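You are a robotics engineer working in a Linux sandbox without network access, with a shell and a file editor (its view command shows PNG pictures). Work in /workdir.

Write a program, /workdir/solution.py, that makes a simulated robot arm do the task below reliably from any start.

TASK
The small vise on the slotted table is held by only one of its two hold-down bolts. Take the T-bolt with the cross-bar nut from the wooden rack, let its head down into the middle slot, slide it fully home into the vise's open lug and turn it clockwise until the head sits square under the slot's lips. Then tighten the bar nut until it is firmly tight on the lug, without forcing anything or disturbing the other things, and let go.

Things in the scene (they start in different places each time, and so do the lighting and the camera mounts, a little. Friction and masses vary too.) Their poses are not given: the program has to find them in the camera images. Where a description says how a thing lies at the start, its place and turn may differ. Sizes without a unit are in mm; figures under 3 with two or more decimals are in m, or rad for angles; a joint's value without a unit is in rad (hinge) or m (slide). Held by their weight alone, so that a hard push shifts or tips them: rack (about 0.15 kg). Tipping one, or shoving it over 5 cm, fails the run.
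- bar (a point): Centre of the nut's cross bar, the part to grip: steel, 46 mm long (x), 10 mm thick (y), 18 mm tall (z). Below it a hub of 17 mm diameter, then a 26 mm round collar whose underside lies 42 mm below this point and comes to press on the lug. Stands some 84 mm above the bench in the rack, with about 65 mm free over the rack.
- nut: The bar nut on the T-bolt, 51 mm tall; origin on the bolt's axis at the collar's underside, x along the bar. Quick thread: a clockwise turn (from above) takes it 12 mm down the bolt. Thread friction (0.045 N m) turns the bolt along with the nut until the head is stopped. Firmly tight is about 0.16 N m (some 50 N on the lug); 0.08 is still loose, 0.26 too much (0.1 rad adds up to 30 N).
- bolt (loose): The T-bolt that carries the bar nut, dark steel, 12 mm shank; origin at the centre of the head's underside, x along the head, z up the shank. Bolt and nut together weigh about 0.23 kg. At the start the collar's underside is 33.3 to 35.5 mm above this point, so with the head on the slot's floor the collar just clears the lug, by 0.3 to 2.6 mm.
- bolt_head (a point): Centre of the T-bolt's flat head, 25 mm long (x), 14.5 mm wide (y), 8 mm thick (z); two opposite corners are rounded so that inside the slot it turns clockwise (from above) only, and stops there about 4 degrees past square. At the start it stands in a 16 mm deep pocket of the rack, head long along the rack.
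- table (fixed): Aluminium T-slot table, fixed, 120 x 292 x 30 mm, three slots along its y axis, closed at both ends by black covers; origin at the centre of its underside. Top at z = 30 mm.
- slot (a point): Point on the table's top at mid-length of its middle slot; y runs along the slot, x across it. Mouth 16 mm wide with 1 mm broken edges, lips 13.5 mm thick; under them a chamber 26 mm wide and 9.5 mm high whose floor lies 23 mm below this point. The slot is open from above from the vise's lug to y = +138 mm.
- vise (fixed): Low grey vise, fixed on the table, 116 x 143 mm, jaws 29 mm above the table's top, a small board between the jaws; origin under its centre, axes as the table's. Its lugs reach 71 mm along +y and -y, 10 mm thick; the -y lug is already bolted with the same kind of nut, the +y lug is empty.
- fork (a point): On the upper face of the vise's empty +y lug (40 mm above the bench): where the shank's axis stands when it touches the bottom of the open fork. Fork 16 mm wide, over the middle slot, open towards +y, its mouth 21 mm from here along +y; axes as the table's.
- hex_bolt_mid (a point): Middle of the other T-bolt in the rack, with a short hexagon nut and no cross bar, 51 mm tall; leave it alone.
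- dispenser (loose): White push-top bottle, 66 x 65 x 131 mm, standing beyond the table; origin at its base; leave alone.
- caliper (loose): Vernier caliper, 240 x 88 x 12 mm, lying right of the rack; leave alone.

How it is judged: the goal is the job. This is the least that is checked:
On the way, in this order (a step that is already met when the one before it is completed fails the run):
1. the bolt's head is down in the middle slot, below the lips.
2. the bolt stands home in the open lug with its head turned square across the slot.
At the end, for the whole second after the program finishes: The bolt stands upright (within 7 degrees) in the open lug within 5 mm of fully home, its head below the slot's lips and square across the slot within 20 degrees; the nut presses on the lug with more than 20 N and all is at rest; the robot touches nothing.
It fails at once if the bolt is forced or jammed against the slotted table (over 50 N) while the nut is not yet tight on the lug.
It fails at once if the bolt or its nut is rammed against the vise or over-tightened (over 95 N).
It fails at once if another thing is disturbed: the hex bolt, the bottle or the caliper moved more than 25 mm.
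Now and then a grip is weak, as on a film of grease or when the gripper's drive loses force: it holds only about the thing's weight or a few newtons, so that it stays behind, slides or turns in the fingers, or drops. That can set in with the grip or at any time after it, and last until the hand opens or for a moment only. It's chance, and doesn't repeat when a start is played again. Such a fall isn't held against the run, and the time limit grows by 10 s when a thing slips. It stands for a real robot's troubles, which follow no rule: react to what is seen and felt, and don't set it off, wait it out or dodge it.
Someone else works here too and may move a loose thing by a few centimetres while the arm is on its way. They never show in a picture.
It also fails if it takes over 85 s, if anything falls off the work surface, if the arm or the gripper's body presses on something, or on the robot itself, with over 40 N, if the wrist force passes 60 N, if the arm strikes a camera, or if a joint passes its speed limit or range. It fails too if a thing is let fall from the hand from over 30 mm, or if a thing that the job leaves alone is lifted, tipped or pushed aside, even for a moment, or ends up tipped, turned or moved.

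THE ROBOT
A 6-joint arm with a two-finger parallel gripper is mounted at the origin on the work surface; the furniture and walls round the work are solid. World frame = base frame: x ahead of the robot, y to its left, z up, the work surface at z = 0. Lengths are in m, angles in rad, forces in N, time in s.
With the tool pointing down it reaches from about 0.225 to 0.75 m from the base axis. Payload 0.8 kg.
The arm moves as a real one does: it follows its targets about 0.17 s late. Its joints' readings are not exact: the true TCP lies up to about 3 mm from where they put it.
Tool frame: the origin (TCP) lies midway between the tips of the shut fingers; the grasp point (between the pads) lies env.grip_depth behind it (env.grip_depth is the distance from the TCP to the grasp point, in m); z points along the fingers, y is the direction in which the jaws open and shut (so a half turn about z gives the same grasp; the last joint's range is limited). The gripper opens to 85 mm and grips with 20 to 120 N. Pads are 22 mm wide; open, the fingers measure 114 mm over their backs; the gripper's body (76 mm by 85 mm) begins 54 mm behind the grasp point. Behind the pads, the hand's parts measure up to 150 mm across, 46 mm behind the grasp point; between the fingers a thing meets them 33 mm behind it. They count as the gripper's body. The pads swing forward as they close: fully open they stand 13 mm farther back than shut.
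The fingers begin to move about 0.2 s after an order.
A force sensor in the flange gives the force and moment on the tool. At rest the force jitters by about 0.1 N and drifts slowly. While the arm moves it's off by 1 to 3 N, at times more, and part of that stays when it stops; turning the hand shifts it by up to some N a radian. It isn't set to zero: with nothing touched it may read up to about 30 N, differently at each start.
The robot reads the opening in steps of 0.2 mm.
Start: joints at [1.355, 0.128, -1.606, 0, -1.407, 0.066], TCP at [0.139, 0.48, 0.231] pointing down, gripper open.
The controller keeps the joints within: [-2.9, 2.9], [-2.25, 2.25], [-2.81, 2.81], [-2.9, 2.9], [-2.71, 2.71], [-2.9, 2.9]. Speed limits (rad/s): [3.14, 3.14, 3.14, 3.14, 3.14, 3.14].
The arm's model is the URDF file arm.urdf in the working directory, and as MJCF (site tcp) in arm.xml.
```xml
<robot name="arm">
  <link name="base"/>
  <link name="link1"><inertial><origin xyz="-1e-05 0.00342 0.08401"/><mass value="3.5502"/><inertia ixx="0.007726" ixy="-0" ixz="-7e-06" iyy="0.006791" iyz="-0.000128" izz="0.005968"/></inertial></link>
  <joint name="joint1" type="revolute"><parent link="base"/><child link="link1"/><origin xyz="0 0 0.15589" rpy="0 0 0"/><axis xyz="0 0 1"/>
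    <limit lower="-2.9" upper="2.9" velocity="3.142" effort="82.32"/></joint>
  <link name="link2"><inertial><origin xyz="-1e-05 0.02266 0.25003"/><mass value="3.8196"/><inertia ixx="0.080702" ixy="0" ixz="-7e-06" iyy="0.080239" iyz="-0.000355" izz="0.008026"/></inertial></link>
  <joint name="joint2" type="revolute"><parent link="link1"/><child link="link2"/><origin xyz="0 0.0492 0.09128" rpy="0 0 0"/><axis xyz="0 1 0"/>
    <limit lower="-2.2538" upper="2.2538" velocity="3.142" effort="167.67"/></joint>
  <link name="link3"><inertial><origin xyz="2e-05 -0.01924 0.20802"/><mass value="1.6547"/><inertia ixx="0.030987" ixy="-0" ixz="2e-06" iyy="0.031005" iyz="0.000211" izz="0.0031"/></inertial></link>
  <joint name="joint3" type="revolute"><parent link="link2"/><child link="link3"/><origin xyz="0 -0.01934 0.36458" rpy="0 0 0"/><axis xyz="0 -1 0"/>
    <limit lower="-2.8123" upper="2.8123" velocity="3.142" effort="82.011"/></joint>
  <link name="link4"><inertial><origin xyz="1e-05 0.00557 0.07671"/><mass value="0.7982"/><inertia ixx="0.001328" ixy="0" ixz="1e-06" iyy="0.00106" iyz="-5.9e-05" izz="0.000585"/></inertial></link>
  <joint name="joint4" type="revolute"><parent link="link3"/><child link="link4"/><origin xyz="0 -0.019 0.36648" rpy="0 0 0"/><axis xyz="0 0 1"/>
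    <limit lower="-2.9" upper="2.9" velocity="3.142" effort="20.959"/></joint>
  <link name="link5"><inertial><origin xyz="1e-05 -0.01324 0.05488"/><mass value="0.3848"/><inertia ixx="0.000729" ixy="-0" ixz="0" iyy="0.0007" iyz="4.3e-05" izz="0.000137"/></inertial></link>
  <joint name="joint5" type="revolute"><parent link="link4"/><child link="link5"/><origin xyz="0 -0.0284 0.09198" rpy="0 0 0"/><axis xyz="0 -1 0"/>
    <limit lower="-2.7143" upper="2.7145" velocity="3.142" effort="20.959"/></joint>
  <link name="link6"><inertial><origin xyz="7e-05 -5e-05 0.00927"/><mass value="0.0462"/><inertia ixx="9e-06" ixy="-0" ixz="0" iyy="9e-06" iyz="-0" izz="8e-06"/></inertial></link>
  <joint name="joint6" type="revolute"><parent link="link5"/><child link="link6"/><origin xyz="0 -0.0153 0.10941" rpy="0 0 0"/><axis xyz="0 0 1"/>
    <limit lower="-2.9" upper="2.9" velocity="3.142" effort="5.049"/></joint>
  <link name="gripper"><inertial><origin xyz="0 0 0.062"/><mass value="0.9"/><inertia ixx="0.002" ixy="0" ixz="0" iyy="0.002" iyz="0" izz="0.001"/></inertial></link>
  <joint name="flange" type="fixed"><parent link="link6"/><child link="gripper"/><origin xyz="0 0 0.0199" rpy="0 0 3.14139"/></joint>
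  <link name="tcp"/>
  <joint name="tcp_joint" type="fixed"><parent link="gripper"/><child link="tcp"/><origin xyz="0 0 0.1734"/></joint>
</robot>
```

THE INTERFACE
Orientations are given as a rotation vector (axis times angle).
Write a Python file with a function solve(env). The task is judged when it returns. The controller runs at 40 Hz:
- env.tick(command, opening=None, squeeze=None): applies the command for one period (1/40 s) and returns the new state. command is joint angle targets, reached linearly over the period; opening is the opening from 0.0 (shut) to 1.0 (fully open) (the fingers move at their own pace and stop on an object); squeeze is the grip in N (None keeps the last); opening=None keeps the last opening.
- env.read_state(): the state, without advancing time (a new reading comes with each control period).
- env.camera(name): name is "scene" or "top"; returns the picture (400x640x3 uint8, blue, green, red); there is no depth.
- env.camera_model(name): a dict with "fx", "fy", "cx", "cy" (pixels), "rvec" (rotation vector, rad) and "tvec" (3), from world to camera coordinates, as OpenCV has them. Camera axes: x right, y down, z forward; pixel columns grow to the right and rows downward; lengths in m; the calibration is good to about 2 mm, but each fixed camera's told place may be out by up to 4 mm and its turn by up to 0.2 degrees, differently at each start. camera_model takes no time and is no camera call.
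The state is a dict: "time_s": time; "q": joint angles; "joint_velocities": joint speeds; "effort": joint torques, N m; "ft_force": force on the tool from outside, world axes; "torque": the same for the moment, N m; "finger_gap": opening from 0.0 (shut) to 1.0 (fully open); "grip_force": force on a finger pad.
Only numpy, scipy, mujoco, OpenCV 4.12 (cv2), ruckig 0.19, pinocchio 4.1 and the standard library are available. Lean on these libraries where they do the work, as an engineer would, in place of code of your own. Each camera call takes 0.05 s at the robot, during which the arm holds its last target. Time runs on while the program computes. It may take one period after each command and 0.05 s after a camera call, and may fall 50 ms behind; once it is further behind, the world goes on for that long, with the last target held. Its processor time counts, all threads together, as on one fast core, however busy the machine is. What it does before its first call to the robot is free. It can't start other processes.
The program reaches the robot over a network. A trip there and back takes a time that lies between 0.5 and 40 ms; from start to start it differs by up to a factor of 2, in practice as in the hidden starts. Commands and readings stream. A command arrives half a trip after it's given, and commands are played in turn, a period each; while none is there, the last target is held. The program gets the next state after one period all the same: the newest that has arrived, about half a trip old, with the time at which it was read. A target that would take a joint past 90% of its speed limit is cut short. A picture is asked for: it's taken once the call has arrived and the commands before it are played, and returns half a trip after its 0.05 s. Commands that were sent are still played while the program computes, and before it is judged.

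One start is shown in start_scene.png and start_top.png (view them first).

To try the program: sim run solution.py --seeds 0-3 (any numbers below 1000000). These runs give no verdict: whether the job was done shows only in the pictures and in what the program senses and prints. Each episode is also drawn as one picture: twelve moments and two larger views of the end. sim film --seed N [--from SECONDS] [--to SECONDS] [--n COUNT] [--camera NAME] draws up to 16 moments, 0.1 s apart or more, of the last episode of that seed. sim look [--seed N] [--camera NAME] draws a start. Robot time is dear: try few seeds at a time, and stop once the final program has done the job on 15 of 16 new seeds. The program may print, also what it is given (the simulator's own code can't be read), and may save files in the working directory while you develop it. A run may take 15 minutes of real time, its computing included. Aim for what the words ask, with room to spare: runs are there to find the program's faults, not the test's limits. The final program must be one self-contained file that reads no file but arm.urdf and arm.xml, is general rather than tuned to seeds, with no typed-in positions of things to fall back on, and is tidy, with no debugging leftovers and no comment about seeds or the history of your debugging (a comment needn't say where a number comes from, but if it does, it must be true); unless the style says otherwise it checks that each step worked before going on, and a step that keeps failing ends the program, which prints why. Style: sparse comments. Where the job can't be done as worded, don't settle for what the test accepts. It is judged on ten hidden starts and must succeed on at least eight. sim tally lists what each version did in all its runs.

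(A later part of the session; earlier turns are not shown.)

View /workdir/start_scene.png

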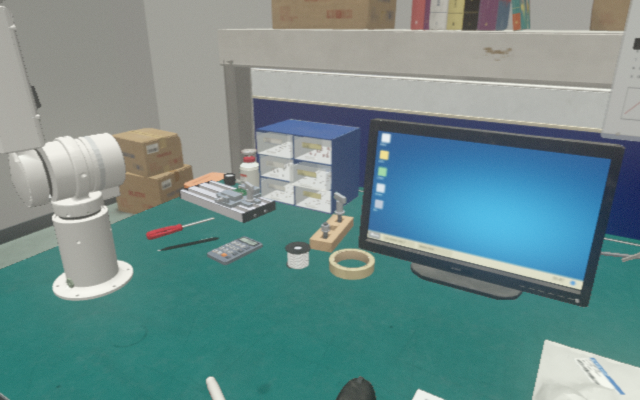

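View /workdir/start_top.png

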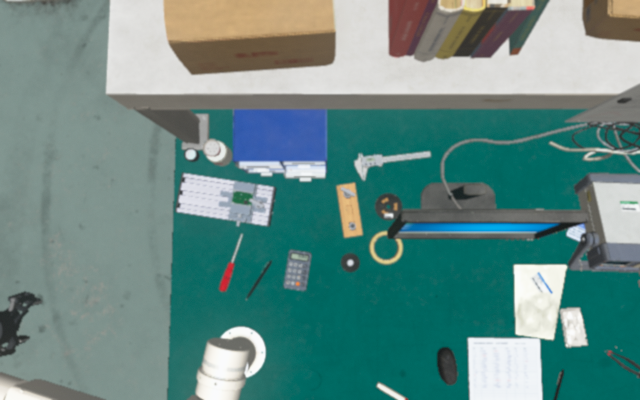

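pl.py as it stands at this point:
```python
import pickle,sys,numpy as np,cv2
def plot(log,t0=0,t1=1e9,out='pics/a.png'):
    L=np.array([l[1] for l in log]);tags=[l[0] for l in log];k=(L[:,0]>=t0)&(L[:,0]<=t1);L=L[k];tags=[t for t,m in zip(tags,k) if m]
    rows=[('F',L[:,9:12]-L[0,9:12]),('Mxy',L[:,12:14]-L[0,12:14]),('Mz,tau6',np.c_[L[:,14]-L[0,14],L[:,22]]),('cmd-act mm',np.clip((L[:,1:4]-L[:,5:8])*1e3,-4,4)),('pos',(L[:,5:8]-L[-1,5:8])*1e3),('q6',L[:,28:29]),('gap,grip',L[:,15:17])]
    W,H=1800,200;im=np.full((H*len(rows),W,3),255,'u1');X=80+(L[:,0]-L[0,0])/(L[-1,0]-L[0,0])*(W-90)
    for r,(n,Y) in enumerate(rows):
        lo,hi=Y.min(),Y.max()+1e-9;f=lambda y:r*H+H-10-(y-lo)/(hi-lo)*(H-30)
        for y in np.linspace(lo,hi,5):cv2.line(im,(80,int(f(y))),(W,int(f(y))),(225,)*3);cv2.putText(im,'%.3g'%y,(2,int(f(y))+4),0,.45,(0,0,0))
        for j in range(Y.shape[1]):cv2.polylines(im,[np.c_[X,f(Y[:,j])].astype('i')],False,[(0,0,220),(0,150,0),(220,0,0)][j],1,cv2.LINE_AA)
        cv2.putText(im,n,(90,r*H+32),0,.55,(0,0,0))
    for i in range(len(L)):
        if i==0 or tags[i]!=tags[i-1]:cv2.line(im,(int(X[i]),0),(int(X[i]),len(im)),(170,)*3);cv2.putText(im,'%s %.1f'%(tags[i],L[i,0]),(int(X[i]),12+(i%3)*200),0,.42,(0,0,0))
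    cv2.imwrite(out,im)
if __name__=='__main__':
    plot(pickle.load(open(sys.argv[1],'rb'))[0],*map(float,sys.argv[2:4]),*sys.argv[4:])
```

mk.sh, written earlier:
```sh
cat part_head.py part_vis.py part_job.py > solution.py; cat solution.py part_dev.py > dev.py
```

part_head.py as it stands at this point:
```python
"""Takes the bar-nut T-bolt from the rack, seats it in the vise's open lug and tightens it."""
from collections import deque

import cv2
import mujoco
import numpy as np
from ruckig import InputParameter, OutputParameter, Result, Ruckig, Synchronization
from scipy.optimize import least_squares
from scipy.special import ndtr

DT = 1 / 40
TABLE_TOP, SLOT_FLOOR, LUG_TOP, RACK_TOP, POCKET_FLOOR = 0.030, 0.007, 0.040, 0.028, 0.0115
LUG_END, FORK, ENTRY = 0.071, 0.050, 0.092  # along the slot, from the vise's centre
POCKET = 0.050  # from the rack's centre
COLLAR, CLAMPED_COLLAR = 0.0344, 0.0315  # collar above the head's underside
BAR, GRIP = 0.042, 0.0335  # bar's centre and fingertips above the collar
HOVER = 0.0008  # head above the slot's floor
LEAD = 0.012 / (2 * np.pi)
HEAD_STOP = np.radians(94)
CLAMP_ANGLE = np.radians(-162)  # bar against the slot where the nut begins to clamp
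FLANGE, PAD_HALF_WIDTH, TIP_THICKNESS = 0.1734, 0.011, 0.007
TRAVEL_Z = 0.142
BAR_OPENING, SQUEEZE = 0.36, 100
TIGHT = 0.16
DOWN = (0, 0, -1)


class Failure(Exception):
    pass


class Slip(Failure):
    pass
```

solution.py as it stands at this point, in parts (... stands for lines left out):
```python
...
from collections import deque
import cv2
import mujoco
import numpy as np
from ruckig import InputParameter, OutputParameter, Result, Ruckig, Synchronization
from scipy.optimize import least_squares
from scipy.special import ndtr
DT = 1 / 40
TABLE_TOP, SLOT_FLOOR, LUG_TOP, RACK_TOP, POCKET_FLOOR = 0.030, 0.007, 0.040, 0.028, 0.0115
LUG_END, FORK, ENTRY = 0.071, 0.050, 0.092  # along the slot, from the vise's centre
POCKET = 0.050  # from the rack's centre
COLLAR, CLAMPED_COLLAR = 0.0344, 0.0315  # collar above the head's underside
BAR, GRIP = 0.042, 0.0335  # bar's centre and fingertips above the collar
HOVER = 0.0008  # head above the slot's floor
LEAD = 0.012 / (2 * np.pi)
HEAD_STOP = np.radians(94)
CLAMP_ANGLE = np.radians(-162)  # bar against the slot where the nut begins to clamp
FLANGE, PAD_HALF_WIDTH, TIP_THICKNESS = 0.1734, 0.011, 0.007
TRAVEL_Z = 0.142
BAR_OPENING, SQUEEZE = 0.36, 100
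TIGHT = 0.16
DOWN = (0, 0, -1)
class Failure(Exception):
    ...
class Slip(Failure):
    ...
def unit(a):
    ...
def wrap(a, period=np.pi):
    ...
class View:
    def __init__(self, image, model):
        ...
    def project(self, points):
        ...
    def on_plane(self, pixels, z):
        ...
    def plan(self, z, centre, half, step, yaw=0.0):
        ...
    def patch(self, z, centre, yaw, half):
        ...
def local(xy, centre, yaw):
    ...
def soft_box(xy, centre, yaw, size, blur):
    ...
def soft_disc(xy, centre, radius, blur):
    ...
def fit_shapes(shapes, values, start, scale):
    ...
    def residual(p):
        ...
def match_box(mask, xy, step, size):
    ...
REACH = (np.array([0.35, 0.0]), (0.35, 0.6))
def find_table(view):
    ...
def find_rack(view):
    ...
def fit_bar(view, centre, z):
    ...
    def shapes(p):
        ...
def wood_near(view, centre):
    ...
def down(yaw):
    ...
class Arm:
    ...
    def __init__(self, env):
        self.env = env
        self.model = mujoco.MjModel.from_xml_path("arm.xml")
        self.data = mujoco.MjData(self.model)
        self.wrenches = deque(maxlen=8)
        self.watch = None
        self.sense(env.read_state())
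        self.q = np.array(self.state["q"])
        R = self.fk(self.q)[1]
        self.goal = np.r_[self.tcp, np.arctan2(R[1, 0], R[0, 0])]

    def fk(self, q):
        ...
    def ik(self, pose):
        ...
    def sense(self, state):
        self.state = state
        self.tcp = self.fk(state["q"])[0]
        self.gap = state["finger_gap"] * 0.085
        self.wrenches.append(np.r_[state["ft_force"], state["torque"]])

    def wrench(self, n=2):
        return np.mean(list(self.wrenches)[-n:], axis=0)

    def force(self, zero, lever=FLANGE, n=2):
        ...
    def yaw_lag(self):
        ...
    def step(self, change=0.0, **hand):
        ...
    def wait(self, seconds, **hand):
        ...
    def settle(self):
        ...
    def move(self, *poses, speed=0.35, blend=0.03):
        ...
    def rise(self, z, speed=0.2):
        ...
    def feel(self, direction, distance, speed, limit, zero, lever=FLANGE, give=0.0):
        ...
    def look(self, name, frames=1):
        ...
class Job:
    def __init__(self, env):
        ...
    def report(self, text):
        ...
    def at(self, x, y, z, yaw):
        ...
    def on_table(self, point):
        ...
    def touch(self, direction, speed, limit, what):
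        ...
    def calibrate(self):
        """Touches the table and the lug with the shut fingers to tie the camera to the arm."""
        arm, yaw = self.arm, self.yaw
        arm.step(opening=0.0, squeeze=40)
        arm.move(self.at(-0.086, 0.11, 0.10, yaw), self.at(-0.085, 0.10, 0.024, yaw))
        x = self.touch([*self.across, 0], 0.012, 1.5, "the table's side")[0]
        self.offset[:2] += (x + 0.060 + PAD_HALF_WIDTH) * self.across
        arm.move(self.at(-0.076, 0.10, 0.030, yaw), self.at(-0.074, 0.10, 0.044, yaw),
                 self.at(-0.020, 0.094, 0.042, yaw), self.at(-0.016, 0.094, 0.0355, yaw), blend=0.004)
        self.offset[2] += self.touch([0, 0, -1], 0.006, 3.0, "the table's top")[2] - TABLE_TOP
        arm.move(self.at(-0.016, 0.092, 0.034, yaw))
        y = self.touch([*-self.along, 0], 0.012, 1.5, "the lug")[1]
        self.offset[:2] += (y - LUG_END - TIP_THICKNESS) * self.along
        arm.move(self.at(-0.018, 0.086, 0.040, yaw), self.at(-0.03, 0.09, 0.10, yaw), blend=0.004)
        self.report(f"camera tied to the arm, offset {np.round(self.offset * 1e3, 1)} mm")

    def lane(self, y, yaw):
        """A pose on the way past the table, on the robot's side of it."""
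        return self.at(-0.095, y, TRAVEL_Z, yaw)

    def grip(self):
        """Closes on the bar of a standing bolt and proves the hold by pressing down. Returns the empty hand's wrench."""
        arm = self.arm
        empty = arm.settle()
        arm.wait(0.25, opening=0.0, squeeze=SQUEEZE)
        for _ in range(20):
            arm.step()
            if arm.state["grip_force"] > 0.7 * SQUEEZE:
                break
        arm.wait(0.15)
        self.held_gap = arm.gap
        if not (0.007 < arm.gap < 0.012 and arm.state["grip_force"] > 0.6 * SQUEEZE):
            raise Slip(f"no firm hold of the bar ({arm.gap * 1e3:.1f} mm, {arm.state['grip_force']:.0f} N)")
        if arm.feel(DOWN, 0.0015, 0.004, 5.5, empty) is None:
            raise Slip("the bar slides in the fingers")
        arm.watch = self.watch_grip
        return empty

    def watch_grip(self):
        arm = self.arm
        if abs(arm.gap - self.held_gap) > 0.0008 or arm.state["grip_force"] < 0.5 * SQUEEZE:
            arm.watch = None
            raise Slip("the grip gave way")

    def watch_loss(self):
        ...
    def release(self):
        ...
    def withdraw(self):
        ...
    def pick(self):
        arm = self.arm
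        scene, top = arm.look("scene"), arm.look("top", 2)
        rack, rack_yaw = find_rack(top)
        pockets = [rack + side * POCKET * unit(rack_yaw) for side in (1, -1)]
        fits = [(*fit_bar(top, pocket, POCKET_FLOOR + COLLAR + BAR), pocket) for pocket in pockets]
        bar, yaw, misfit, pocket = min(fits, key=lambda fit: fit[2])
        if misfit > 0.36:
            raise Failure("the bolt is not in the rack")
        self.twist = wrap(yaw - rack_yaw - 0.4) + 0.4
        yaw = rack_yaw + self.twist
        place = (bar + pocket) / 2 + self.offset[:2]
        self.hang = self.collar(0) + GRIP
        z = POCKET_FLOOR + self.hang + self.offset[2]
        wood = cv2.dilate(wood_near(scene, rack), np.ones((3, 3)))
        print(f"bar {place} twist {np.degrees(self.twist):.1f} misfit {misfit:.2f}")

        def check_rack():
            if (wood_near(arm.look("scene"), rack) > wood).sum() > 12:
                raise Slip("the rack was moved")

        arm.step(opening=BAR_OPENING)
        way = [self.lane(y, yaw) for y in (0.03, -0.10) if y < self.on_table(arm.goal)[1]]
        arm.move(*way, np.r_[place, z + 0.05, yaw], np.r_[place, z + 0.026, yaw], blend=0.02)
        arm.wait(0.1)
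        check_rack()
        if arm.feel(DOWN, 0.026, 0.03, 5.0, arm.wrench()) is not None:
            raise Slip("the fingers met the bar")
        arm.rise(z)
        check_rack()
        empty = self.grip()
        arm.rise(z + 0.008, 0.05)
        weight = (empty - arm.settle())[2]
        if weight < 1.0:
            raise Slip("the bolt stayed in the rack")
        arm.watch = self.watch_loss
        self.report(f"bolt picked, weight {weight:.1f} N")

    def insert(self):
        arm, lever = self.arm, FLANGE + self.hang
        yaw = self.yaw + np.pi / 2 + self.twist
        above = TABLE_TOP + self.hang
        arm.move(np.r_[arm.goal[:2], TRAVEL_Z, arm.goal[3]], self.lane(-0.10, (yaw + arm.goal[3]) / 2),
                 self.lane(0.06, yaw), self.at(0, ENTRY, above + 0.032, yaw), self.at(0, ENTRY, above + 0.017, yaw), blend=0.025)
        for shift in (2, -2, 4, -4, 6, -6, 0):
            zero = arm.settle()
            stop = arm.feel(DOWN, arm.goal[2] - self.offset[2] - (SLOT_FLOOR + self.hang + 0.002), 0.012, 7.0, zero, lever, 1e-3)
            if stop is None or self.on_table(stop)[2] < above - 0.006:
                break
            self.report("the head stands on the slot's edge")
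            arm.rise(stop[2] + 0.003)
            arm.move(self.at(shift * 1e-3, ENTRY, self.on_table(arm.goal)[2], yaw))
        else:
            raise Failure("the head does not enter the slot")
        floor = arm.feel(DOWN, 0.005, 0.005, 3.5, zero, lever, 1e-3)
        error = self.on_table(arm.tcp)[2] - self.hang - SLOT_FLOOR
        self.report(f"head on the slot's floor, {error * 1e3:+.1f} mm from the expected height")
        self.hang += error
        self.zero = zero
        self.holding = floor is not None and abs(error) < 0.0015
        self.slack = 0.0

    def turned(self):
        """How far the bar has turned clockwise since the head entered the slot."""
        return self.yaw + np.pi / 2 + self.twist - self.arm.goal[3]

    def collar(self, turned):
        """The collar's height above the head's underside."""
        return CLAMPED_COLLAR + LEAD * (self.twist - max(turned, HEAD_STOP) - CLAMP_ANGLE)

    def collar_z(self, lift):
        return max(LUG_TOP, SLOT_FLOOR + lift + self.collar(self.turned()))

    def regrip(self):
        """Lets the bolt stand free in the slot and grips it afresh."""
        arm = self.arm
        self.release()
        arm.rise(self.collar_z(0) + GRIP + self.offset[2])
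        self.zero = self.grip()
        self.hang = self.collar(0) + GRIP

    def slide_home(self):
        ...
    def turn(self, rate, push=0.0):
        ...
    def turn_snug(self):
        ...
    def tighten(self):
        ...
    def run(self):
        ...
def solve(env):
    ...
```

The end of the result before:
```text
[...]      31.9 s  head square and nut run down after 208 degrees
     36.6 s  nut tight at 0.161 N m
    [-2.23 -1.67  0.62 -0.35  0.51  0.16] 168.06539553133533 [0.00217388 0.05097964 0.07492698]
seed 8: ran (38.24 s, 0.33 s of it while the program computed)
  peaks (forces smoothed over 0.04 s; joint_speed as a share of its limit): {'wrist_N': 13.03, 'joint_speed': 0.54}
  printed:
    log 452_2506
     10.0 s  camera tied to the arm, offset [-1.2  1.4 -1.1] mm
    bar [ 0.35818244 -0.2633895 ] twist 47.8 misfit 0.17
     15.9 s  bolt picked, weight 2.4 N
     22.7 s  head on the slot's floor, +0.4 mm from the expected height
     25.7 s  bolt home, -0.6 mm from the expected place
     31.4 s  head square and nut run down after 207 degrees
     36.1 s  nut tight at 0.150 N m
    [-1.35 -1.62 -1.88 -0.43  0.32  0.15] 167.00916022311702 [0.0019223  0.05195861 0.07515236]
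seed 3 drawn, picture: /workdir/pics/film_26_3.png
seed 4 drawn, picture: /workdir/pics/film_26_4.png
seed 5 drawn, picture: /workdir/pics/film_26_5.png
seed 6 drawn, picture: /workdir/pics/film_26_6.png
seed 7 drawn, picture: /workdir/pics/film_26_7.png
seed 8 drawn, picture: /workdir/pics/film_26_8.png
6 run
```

```bash
cd /workdir; python pl.py data/r452_2454.pkl 22 36; python pl.py data/r452_2708.pkl 25 40 pics/b.png;python pl.py data/r452_2445.pkl 12 40 pics/c.png
```

View /workdir/pics/a.png

View /workdir/pics/b.png

View /workdir/pics/c.png

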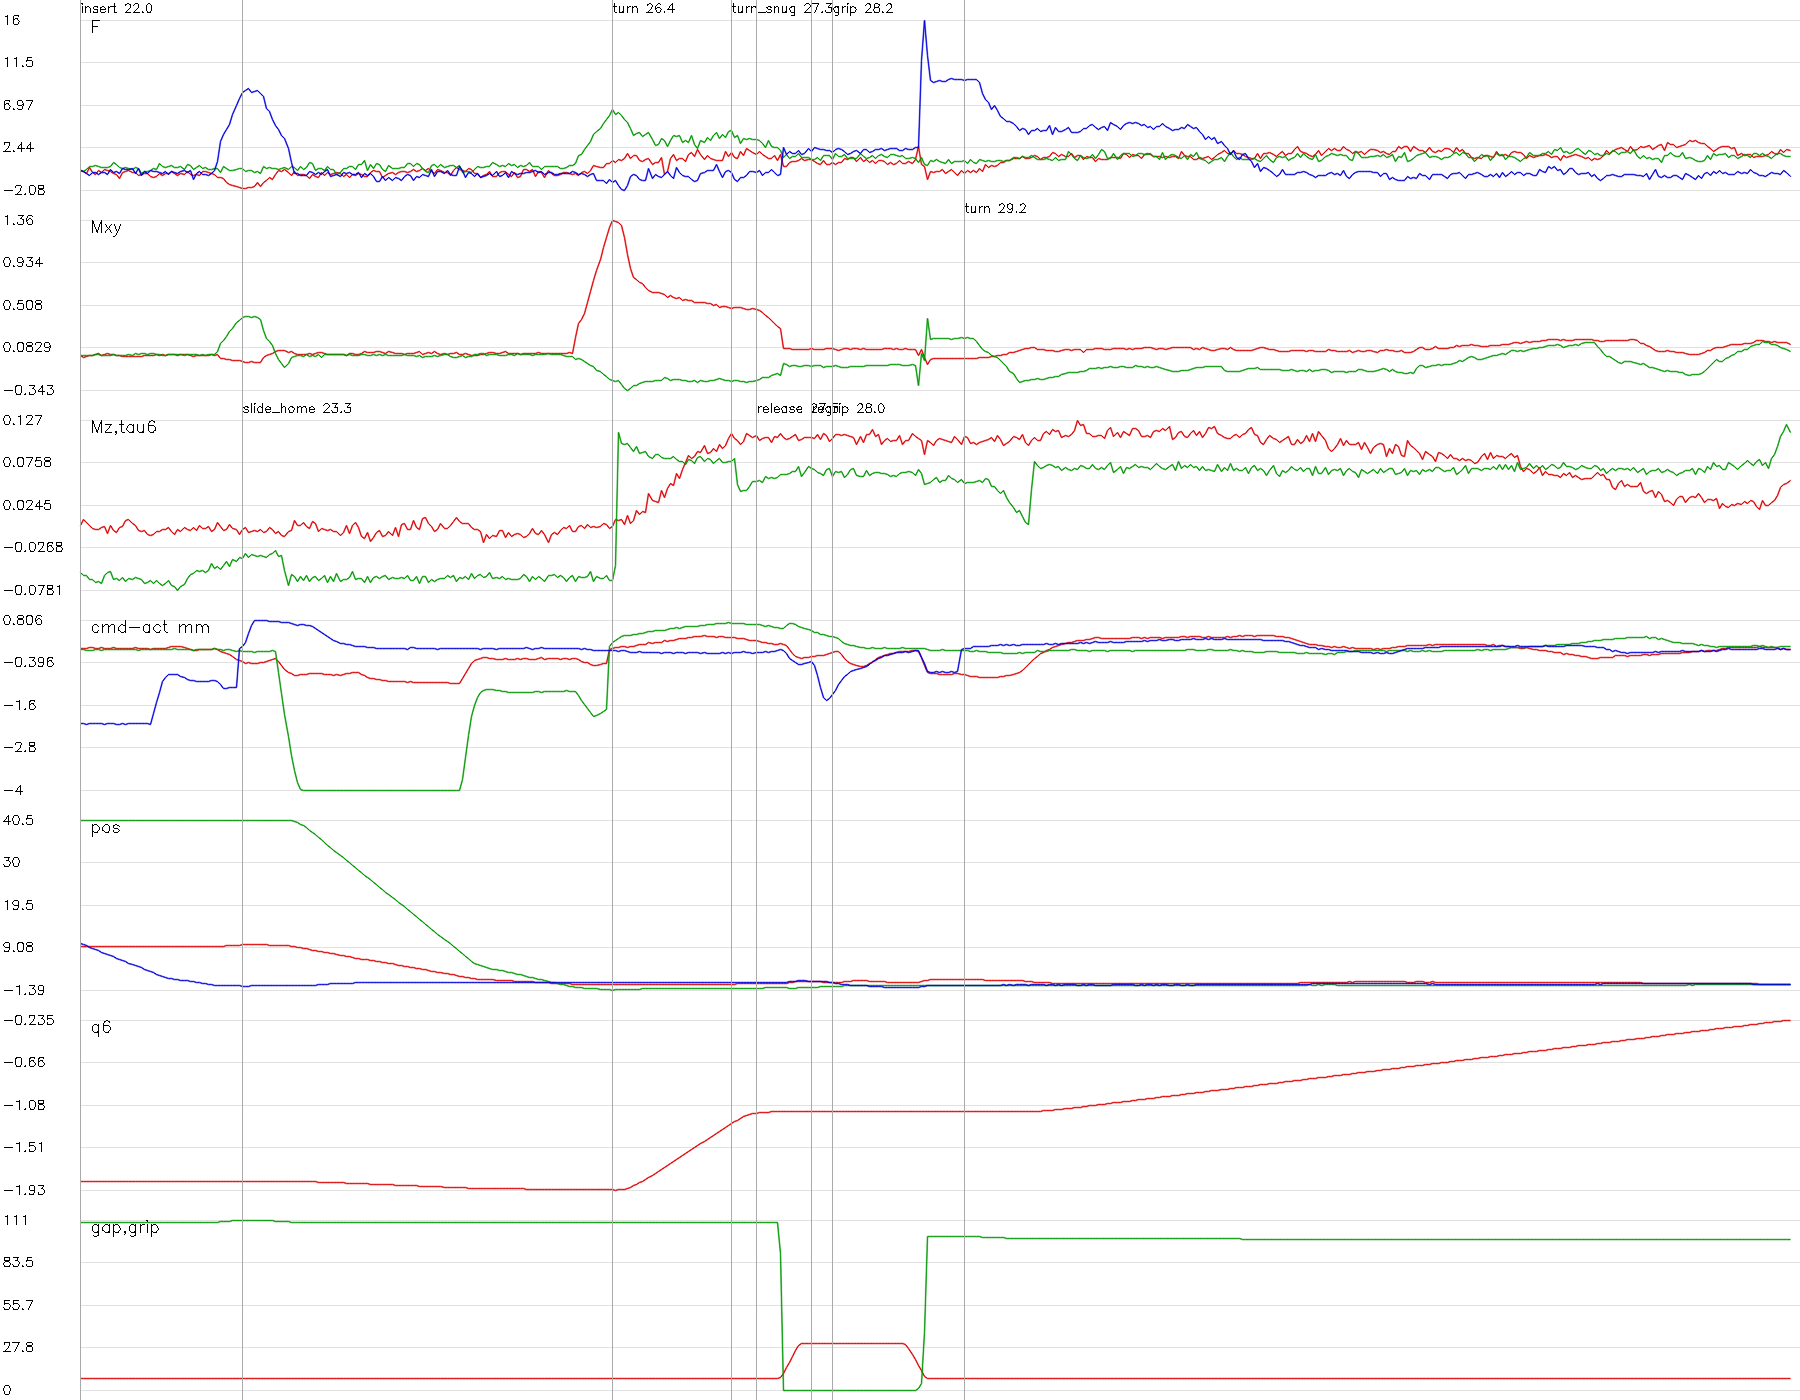

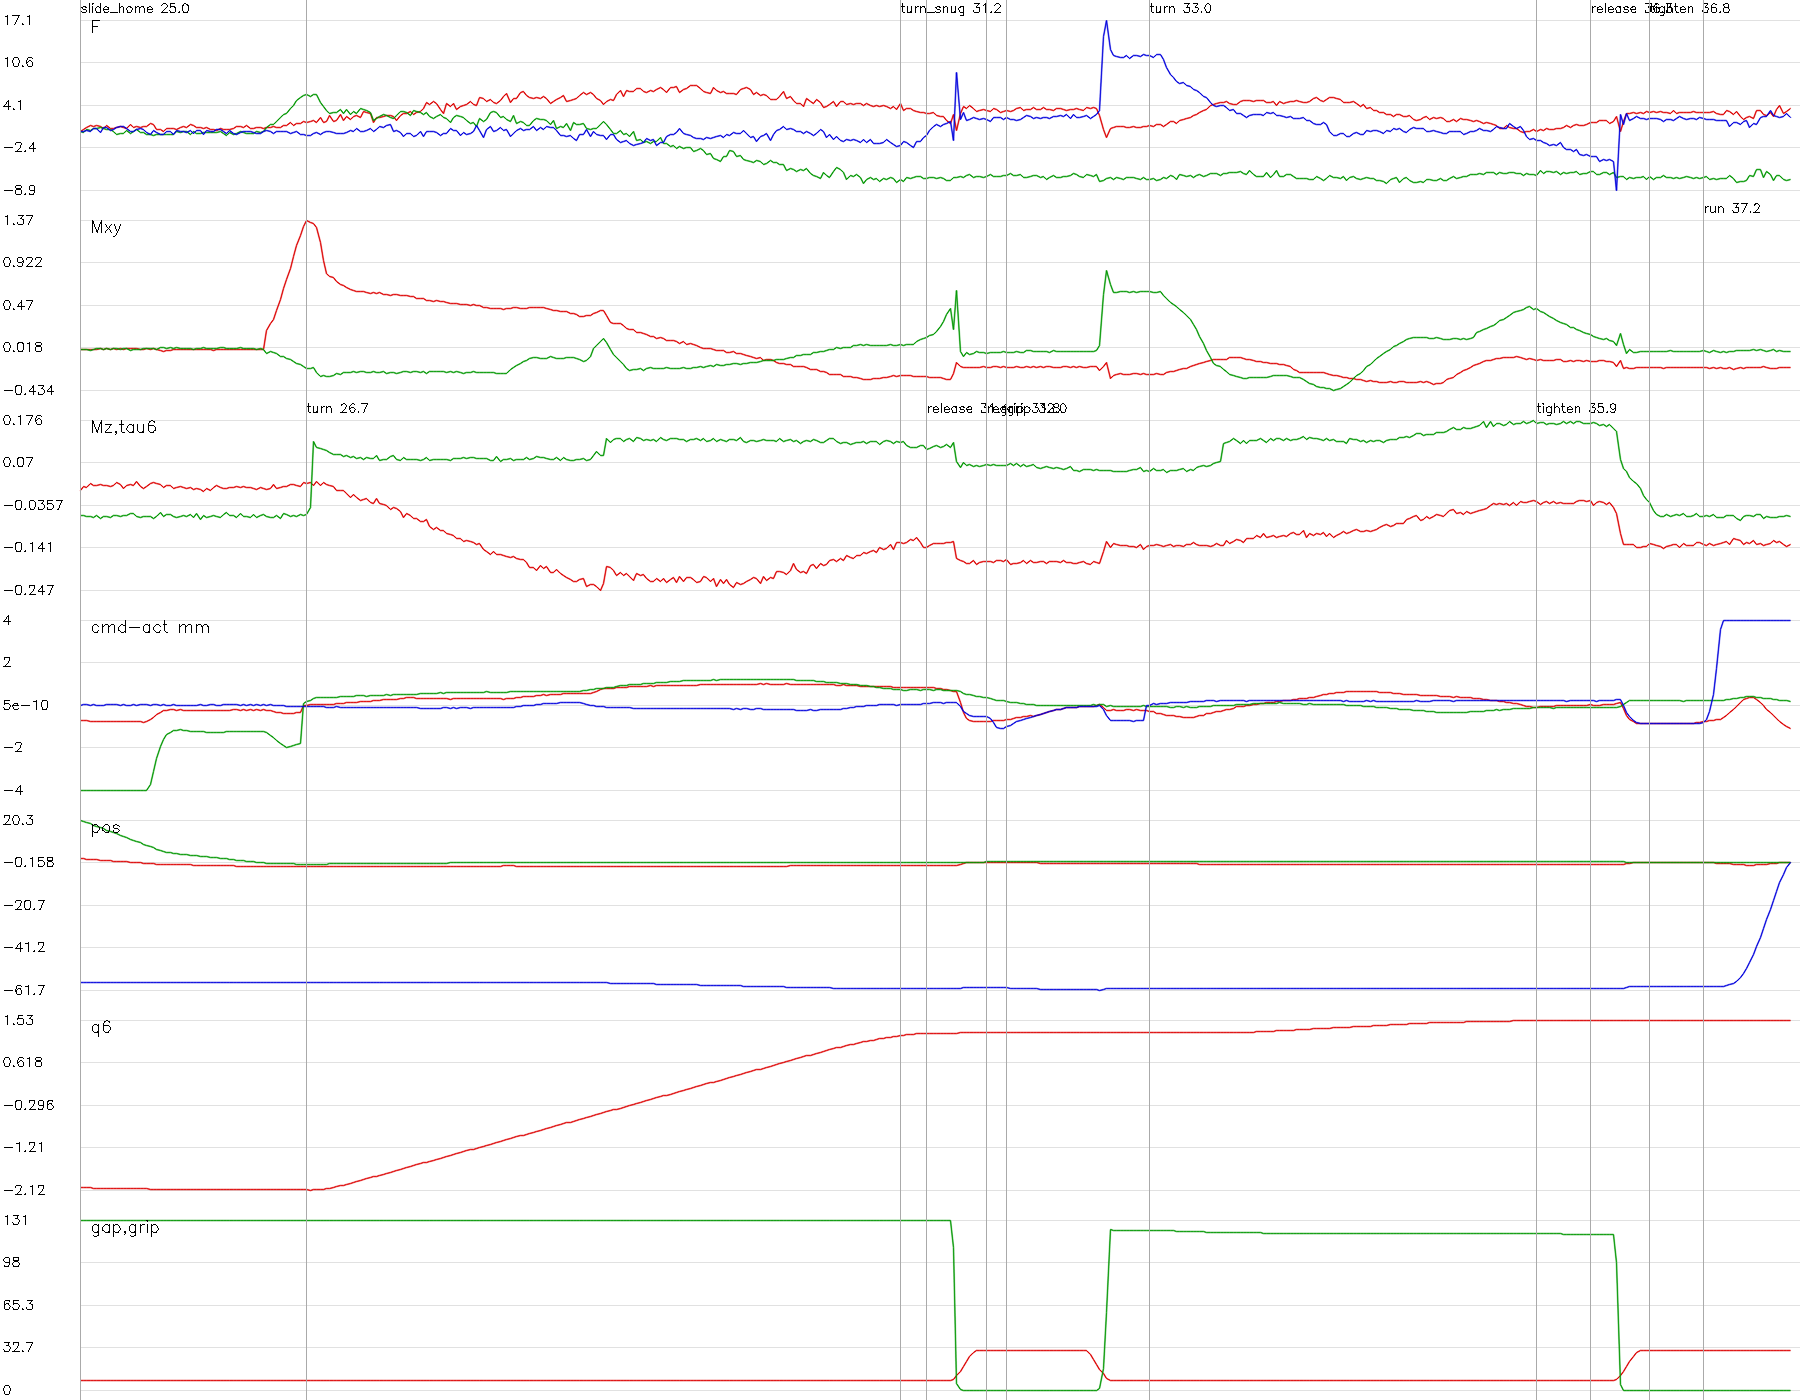

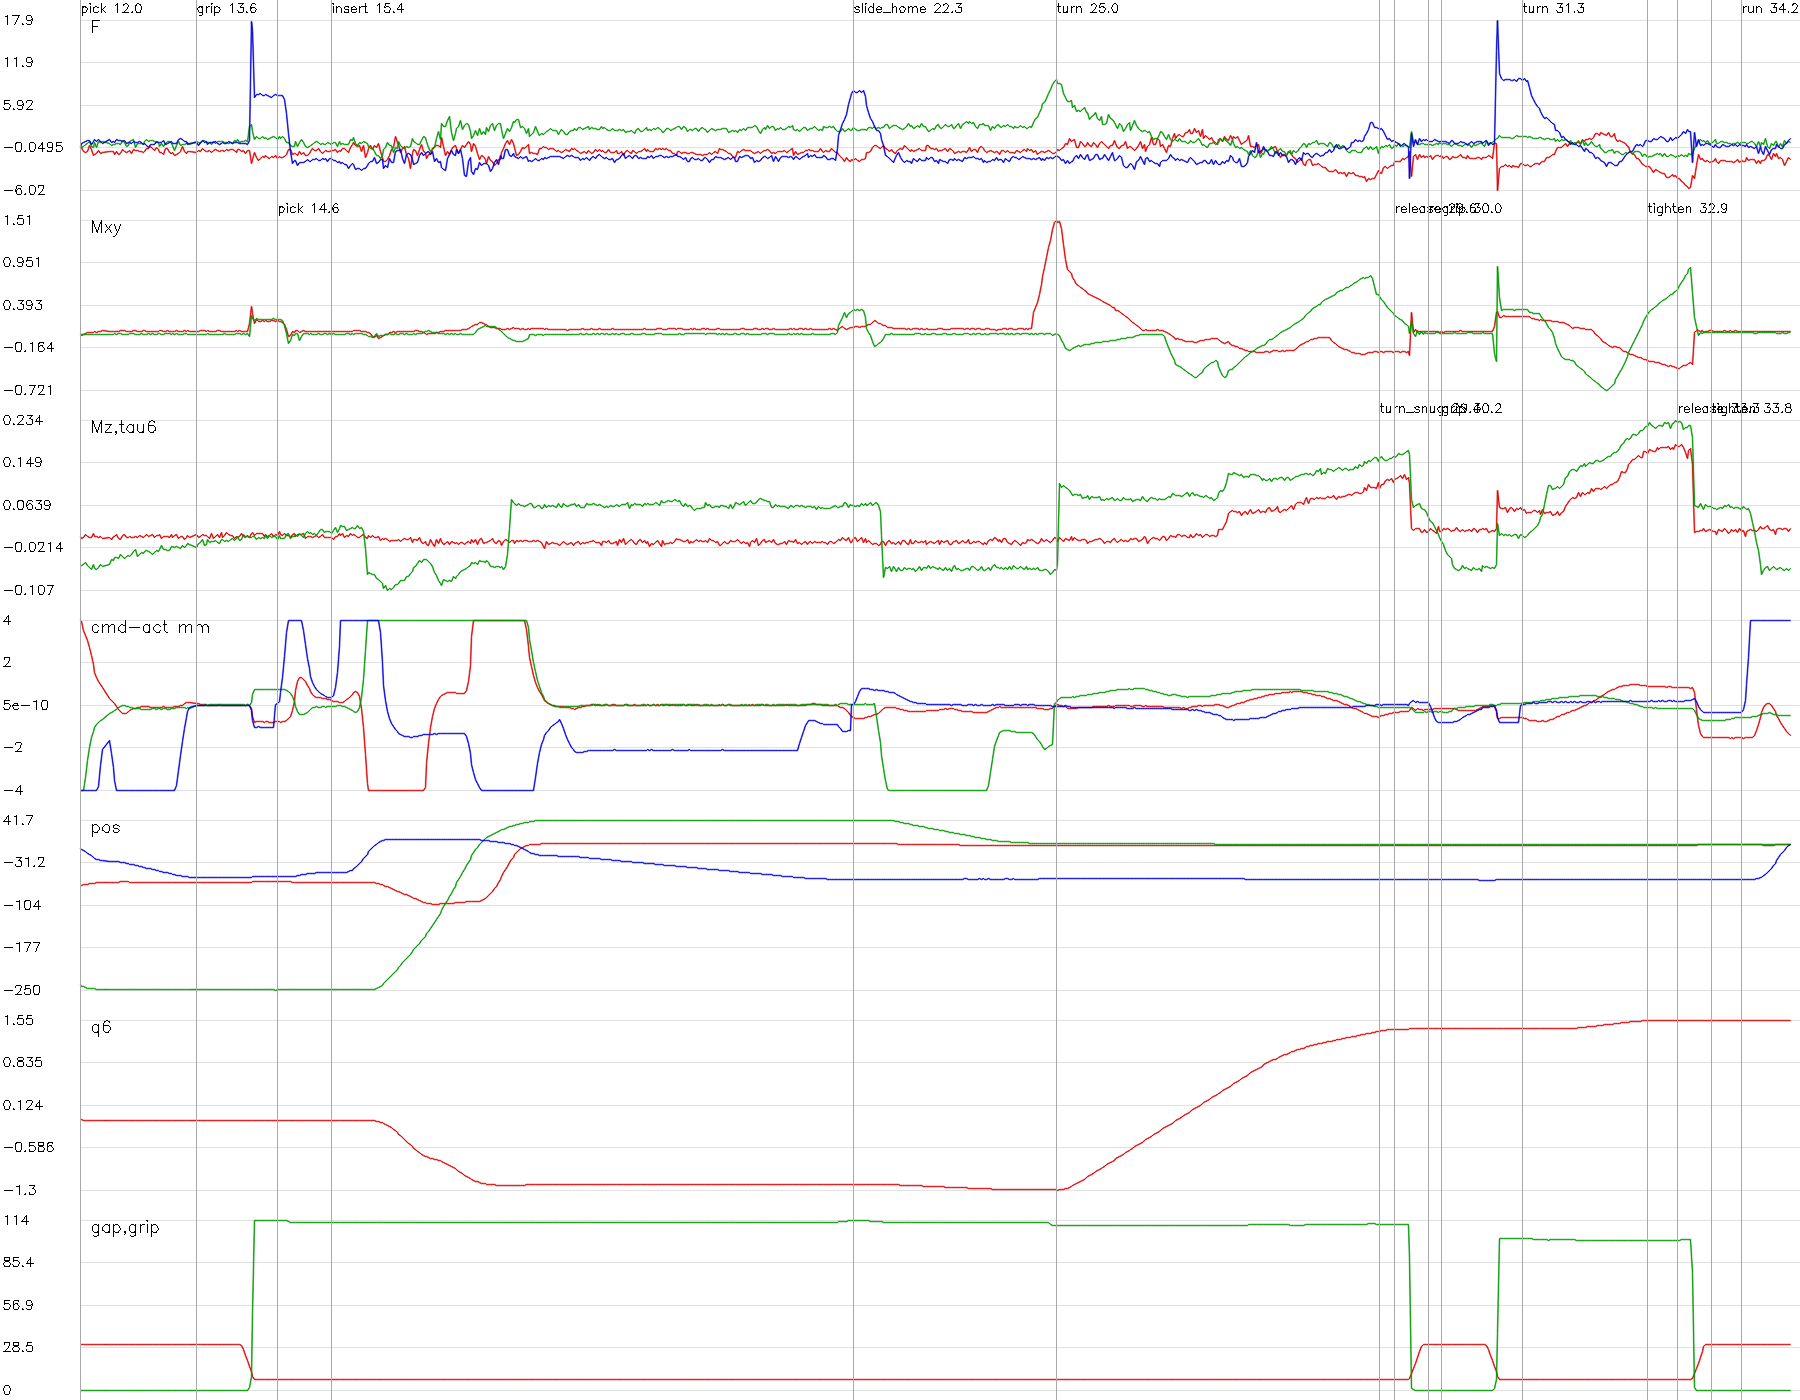

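```bash
cd /workdir; cat > t4.py <<'E'
from solution import *
import pickle,glob
np.set_printoptions(precision=3,suppress=True,linewidth=220)
for f in sorted(glob.glob('data/r*.pkl')):
    log,ims,ms,mt=pickle.load(open(f,'rb'));L=np.array([l[1] for l in log]);T=np.array([l[0] for l in log])
    tops=[View(i.astype('f'),mt) for t,n,i in ims if n=='top']
    qd=np.gradient(L[:,28],L[:,0]);k=np.isin(T,['calibrate','touch'])&(abs(qd)>.02)&(abs(qd)<.4)
    c,y=find_table(tops[0]);A=L[T=='turn']
    print(f,'fric',k.sum(),np.percentile((L[:,22]*np.sign(qd))[k],[25,50,75]),'rack moved',(find_rack(tops[2])[0]-find_rack(tops[0])[0])*1e3,'gap',np.median(L[T=='insert',15:17],0))
    if len(A):print('   y',np.round(((A[:260:20,5:7]-A[0,5:7])@unit(y+np.pi/2))*1e3,1),'tau',np.round(A[:260:20,22],2))
E
python t4.py
```

```text
data/r452_2378.pkl fric 188 [0.061 0.063 0.067] rack moved [ 0.001 -0.002] gap [ 8.695 98.182]
data/r452_2412.pkl fric 170 [0.061 0.064 0.067] rack moved [ 0.004 -0.002] gap [ 9.587 98.121]
data/r452_2442.pkl fric 173 [0.061 0.064 0.067] rack moved [-0.003  0.003] gap [  7.357 109.334]
   y [ 0.   0.2  0.1 -0.  -0.1 -0.3 -0.3 -0.3  0.5  0.8  0.7  0.7  0.9] tau [-0.07  0.08  0.08  0.08  0.07  0.13  0.12  0.13  0.12  0.02  0.14  0.17  0.22]
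data/r452_2445.pkl fric 167 [0.061 0.063 0.067] rack moved [-0.003 -0.002] gap [  7.357 112.055]
   y [ 0.   0.3  0.  -0.1 -0.6 -1.1 -1.6 -1.8 -1.7 -1.8 -1.9 -1.8] tau [-0.07  0.08  0.08  0.08  0.08  0.12  0.12  0.13  0.14  0.02  0.13  0.16]
data/r452_2454.pkl fric 163 [0.061 0.064 0.068] rack moved [ 0.002 -0.   ] gap [  7.357 109.63 ]
   y [0.  0.3 1.5 1.3 1.2 1.2 1.2 1.2 1.4 1.2 1.3 1.2 1.2] tau [-0.07  0.08  0.05  0.    0.07  0.07  0.07  0.07  0.07  0.06  0.06  0.08  0.07]
data/r452_2505.pkl fric 189 [0.061 0.063 0.067] rack moved [-0.002  0.001] gap [ 9.364 98.281]
data/r452_2506.pkl fric 164 [0.061 0.064 0.066] rack moved [-0.001  0.003] gap [  7.357 136.401]
   y [0.  0.4 0.6 0.9 1.1 1.3 1.5 1.7 1.7 1.7 2.3 2.5 2.4] tau [-0.06  0.08  0.08  0.09  0.08  0.13  0.13  0.12  0.12  0.12  0.11 -0.    0.1 ]
data/r452_2703.pkl fric 153 [0.061 0.064 0.067] rack moved [-0.003 -0.013] gap [  7.357 117.228]
   y [ 0.   0.5  0.7  0.7  0.6  0.4  0.3 -0.  -0.3 -0.5 -0.4 -0.3 -0.4] tau [-0.05  0.08  0.08  0.07  0.07  0.12  0.12  0.12  0.12  0.12  0.13 -0.    0.1 ]
data/r452_2708.pkl fric 161 [0.061 0.064 0.068] rack moved [0.003 0.004] gap [  7.357 130.3  ]
   y [0.  0.4 0.7 0.9 1.  1.  1.  0.9 0.9 1.8 1.7 1.6 1.7] tau [-0.06  0.08  0.08  0.08  0.08  0.13  0.12  0.12  0.12  0.05  0.12  0.12  0.13]
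```

```bash
cd /workdir; python - <<'E'
h=open('part_head.py').read()
h=h.replace("0.042, 0.0335","0.042, 0.031").replace("0.028, 0.0115","0.028, 0.012").replace("TRAVEL_Z = 0.142","TRAVEL_Z = 0.138").replace("BAR_OPENING, SQUEEZE = 0.36, 100","BAR_OPENING, CARRY_SQUEEZE, TURN_SQUEEZE = 0.36, 100, 70")
open('part_head.py','w').write(h)
j=open('part_job.py').read()
j=j.replace('''        self.watch = None
        self.sense(''','''        self.drag = deque(maxlen=4)
        self.free_drag = []
        self.watch = None
        self.sense(''')
j=j.replace('''state["torque"]])
''','''state["torque"]])
        self.drag.append(state["effort"][5])
        if 0.02 < abs(state["joint_velocities"][5]) < 0.4:
            self.free_drag.append(abs(state["effort"][5]))
''')
j=j.replace('''        self.report(f"camera tied''','''        self.friction = np.median(arm.free_drag)
        self.report(f"camera tied''')
j=j.replace("def grip(self):","def grip(self, squeeze):").replace("squeeze=SQUEEZE","squeeze=squeeze").replace("0.7 * SQUEEZE","0.7 * squeeze").replace("0.6 * SQUEEZE","0.6 * squeeze").replace("0.5 * SQUEEZE","0.4 * TURN_SQUEEZE").replace("0.007 < arm.gap < 0.012","0.006 < arm.gap < 0.0135").replace("empty = self.grip()","empty = self.grip(CARRY_SQUEEZE)")
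j=j.replace("self.held_gap = arm.gap\n","self.held_gap = arm.gap\n        print('gap',arm.gap,arm.state['grip_force'])\n")
j=j.replace("        self.slack = 0.0\n","")
j=j[:j.index('    def regrip(')]+'''    def regrip(self, centre=False):
        """Lets the bolt stand free in the slot and grips it afresh, if asked at the fork's centre."""
        arm = self.arm
        self.release()
        x, y = (0, FORK) if centre else self.on_table(arm.goal)[:2]
        arm.move(self.at(x, y, self.collar_z(0) + GRIP, arm.goal[3] + 0.01))
        self.zero = self.grip(TURN_SQUEEZE)
        self.fingers = GRIP

    def slide_home(self):
        arm, lever = self.arm, FLANGE + self.fingers + 0.01
        back = [*-self.along, 0]
        arm.watch = self.watch_grip
        arm.rise(self.collar_z(HOVER) + self.fingers + self.offset[2])
        arm.wait(0.15)
        stop = arm.feel(back, self.on_table(arm.goal)[1] - FORK - 0.006, 0.025, 3.0, self.zero, lever, 1e-3)
        if stop is None:
            stop = arm.feel(back, self.on_table(arm.goal)[1] - FORK + 0.006, 0.007, 3.0, self.zero, lever, 1e-3)
        error = self.on_table(arm.tcp)[1] - FORK
        if error > 0.012:
            arm.move(arm.goal + [*0.003 * self.along, 0, 0])
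            raise Slip(f"the bolt stops {error * 1e3:.0f} mm short of home")
        if stop is None or abs(error) > 0.0035:
            raise OffCentre("the bolt has shifted in the fingers")
        self.report(f"bolt home, {error * 1e3:+.1f} mm from the expected place")

    def torque(self):
        """Clockwise torque on the bar while turning. The wrist sensor's drifts with the turn; the motor's does not."""
        return np.mean(self.arm.drag) - self.friction

    def turn_snug(self):
        """Turns the head square and runs the nut down until it is about to clamp, leaning on the fork."""
        arm = self.arm
        while (left := self.twist - CLAMP_ANGLE - 0.05 - self.turned()) > 0 and self.torque() < 0.11:
            rate = np.clip(1.2 * left, 0.25, 0.8)
            force = arm.force(self.zero, FLANGE + self.fingers + 0.015)
            give = np.clip(5e-4 * (force[:2] - 2.0 * self.along), -0.003, 0.003)
            lift = 8e-5 * (force[2] - np.clip(force[2], -4.0, 3.0))
            sinking = self.turned() > HEAD_STOP and self.collar_z(HOVER - 0.0003) > LUG_TOP
            arm.step(np.r_[give, lift - sinking * LEAD * rate, -rate] * DT)
            if np.linalg.norm(self.on_table(arm.tcp)[:2] - (0, FORK)) > 0.007:
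                raise OffCentre("the bolt has shifted in the fingers")
        arm.wait(0.2)
        if left > 0.7:
            raise Slip("the bolt binds before the nut is down")
        self.report(f"head square and nut run down after {np.degrees(self.turned()):.0f} degrees")

    def tighten(self):
        """Tightens slowly and lets go; the wrist moment's step on letting go is the torque reached."""
        arm = self.arm
        arm.rise(arm.goal[2] + 0.0002)
        for rate, torque in ((0.15, 0.6 * TIGHT), (0.06, TIGHT - 0.006)):
            while self.torque() < torque and arm.wrench(4)[5] - self.zero[5] < 1.4 * TIGHT:
                arm.step(np.array([0, 0, 0, -rate * DT]))
                if self.turned() > self.twist - CLAMP_ANGLE + 0.7:
                    raise Failure("the nut does not come tight")
        held = arm.settle()
        self.release()
        free = arm.settle()
        torque = (held - free)[5]
        print(np.round(held - free, 2), np.degrees(self.turned() - self.twist), self.on_table(arm.tcp))
        if torque < 0.8 * TIGHT:
            raise Slip(f"the nut holds only {torque:.3f} N m")
        self.report(f"nut tight at {torque:.3f} N m")

    def run(self):
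        arm = self.arm
        self.calibrate()
        for _ in range(4):
            try:
                self.pick()
                self.insert()
                break
            except Slip as slip:
                self.report(slip)
                self.withdraw()
                if "fell" in str(slip):
                    arm.move(self.at(-0.13, 0.28, 0.16, 0)); arm.wait(.3); return
        else:
            raise Failure("the bolt could not be brought to the slot")
        self.fingers = self.hang - self.collar(0)
        snug = centre = False
        for _ in range(6):
            try:
                if not self.holding:
                    self.regrip(centre)
                self.holding = False
                if not snug:
                    self.slide_home()
                    self.turn_snug()
                    snug = True
                    self.regrip()
                self.tighten()
                break
            except Slip as slip:
                self.report(slip)
                arm.watch = None
                centre = isinstance(slip, OffCentre)
        self.arm.rise(TRAVEL_Z)
        arm.move(self.at(-0.13, 0.28, 0.16, arm.goal[3])); arm.wait(.3)


def solve(env):
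    try:
        Job(env).run()
    except Failure as failure:
        print("Stopped:", failure)
'''
j=j.replace("    def collar(self","    def collar(self")
open('part_job.py','w').write(j)
open('part_head.py','a').write('class OffCentre(Slip):\n    pass\n\n\n')
E
sh mk.sh; sim run dev.py --seeds 5-6 | grep -v drawn; sim run dev.py --seeds 16-21 | grep -v drawn
```

```text
seed 5: ran (50.45 s, 0.47 s of it while the program computed)
  peaks (forces smoothed over 0.04 s; joint_speed as a share of its limit): {'wrist_N': 14.14, 'joint_speed': 0.51}
  printed:
    log 452_2454
     10.1 s  camera tied to the arm, offset [-2.6 -0.7 -1.1] mm
    bar [ 0.46671075 -0.27820501] twist 40.5 misfit 0.19
    gap 0.008472131147540985 98.36259607225657
     15.7 s  the grip gave way
    bar [ 0.46696747 -0.27855406] twist 37.1 misfit 0.19
    gap 0.008472131147540985 98.35944514721632
     22.6 s  bolt picked, weight 3.2 N
     29.5 s  head on the slot's floor, +0.5 mm from the expected height
     32.7 s  bolt home, -1.7 mm from the expected place
     35.9 s  the grip gave way
    gap 0.010701639344262296 68.50783206790425
     38.6 s  bolt home, -1.0 mm from the expected place
     40.9 s  head square and nut run down after 196 degrees
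    gap 0.010924590163934426 68.32519430266984
    [ 0.19  1.1  -2.19  0.19  0.01  0.16] 174.64823009522294 [8.86548560e-05 4.98007777e-02 7.15646680e-02]
     46.8 s  nut tight at 0.165 N m
seed 6: ran (41.36 s, 0.23 s of it while the program computed)
  peaks (forces smoothed over 0.04 s; joint_speed as a share of its limit): {'wrist_N': 11.44, 'joint_speed': 0.52}
  printed:
    log 452_2708
     10.1 s  camera tied to the arm, offset [-0.4  0.4 -1.1] mm
    bar [ 0.46332369 -0.27548439] twist 49.9 misfit 0.16
    gap 0.008695081967213115 98.27924359124154
     16.5 s  bolt picked, weight 2.9 N
     23.4 s  head on the slot's floor, +0.3 mm from the expected height
     26.5 s  bolt home, -0.2 mm from the expected place
     32.2 s  head square and nut run down after 209 degrees
    gap 0.010478688524590163 68.51492285728455
    [ 6.16  1.22 -4.55  0.22 -1.12  0.15] 172.24357243828317 [-0.0028501   0.04915383  0.07142541]
     37.7 s  nut tight at 0.149 N m
2 run
seed 16: ran (40.83 s, 0.18 s of it while the program computed)
  peaks (forces smoothed over 0.04 s; joint_speed as a share of its limit): {'wrist_N': 12.04, 'joint_speed': 0.53}
  printed:
    log 452_2482
     10.4 s  camera tied to the arm, offset [ 0.9 -1.2 -1.1] mm
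    bar [ 0.43931523 -0.25250635] twist 39.6 misfit 0.17
    gap 0.008695081967213115 98.30903100664727
     16.3 s  bolt picked, weight 2.7 N
     21.0 s  the head stands on the slot's edge
     24.5 s  head on the slot's floor, +0.3 mm from the expected height
     27.9 s  bolt home, -3.1 mm from the expected place
     32.5 s  head square and nut run down after 186 degrees
    gap 0.010701639344262296 68.49660220919645
    [ 8.24  2.56 -2.08  0.54 -1.64  0.16] 153.8607620607752 [-0.00602246  0.05174717  0.07128407]
     37.2 s  nut tight at 0.155 N m
seed 17: ran (40.71 s, 0.23 s of it while the program computed)
  peaks (forces smoothed over 0.04 s; joint_speed as a share of its limit): {'wrist_N': 11.43, 'joint_speed': 0.38}
  printed:
    log 452_2399
     10.4 s  camera tied to the arm, offset [ 1.4 -1.7 -1.1] mm
    bar [ 0.35992084 -0.30404261] twist 25.4 misfit 0.22
    gap 0.008695081967213115 98.34144038766681
     16.3 s  bolt picked, weight 2.9 N
     23.3 s  head on the slot's floor, +0.4 mm from the expected height
     26.5 s  bolt home, -1.7 mm from the expected place
     31.7 s  head square and nut run down after 185 degrees
    gap 0.010478688524590163 68.52675153917879
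    [ 5.09  0.41 -3.35  0.08 -0.98  0.16] 172.4592242371235 [-0.0024004   0.04989325  0.07153464]
     37.1 s  nut tight at 0.160 N m
seed 18: ran (40.92 s, 0.19 s of it while the program computed)
  peaks (forces smoothed over 0.04 s; joint_speed as a share of its limit): {'wrist_N': 12.1, 'joint_speed': 0.51}
  printed:
    log 452_2345
     10.4 s  camera tied to the arm, offset [-2.7 -4.2 -1.1] mm
    bar [ 0.34836269 -0.28686163] twist 14.7 misfit 0.16
    gap 0.008695081967213115 98.34320024048793
     16.5 s  bolt picked, weight 2.9 N
     23.4 s  head on the slot's floor, +0.4 mm from the expected height
     26.7 s  bolt home, -1.9 mm from the expected place
     31.6 s  head square and nut run down after 174 degrees
    gap 0.010478688524590163 68.51662874221802
    [ 5.14  1.45 -3.75  0.23 -0.97  0.16] 172.99254570730108 [-0.00244928  0.04952891  0.07141809]
     37.3 s  nut tight at 0.158 N m
seed 19: ran (41.6 s, 0.24 s of it while the program computed)
  peaks (forces smoothed over 0.04 s; joint_speed as a share of its limit): {'wrist_N': 11.9, 'joint_speed': 0.5}
  printed:
    log 452_2443
     10.5 s  camera tied to the arm, offset [-2.7 -5.  -1.1] mm
    bar [ 0.36775558 -0.26164614] twist 52.7 misfit 0.15
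    gap 0.008695081967213115 98.33760426627123
     16.5 s  bolt picked, weight 2.6 N
     23.5 s  head on the slot's floor, +0.3 mm from the expected height
     26.5 s  bolt home, -0.5 mm from the expected place
     32.3 s  head square and nut run down after 212 degrees
    gap 0.010478688524590163 68.5118043422699
    [ 4.79 -0.65 -4.08 -0.11 -0.98  0.16] 172.96759856405978 [-0.00246898  0.04917537  0.07143147]
     38.0 s  nut tight at 0.162 N m
seed 20: ran (42.11 s, 0.26 s of it while the program computed)
  peaks (forces smoothed over 0.04 s; joint_speed as a share of its limit): {'wrist_N': 12.4, 'joint_speed': 0.46}
  printed:
    log 452_2635
     10.3 s  camera tied to the arm, offset [-0.7  0.2 -1.1] mm
    bar [ 0.46495736 -0.29876943] twist 17.3 misfit 0.14
    gap 0.009140983606557377 98.15302510745823
     16.1 s  bolt picked, weight 2.7 N
     20.7 s  the head stands on the slot's edge
     24.3 s  head on the slot's floor, +0.4 mm from the expected height
     27.4 s  bolt home, -1.3 mm from the expected place
     32.2 s  head square and nut run down after 173 degrees
    gap 0.010701639344262296 68.46477627754211
    [ 7.52  1.72 -4.98  0.42 -1.48  0.15] 170.11905717632425 [-0.00354312  0.05054114  0.07113087]
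     38.5 s  nut tight at 0.150 N m
seed 21: ran (40.54 s, 0.18 s of it while the program computed)
  peaks (forces smoothed over 0.04 s; joint_speed as a share of its limit): {'wrist_N': 11.61, 'joint_speed': 0.49}
  printed:
    log 452_2735
     10.4 s  camera tied to the arm, offset [-5.4 -5.1 -1.1] mm
    bar [ 0.46017901 -0.3088732 ] twist 15.5 misfit 0.20
    gap 0.008695081967213115 98.3099062711699
     16.3 s  bolt picked, weight 2.8 N
     23.3 s  head on the slot's floor, +0.3 mm from the expected height
     26.4 s  bolt home, -1.2 mm from the expected place
     31.4 s  head square and nut run down after 175 degrees
    gap 0.010478688524590163 68.51189017295837
    [ 5.11  0.84 -3.38  0.18 -1.    0.16] 172.67236316509172 [-0.00250026  0.04958261  0.07135094]
     36.9 s  nut tight at 0.157 N m
6 run
```

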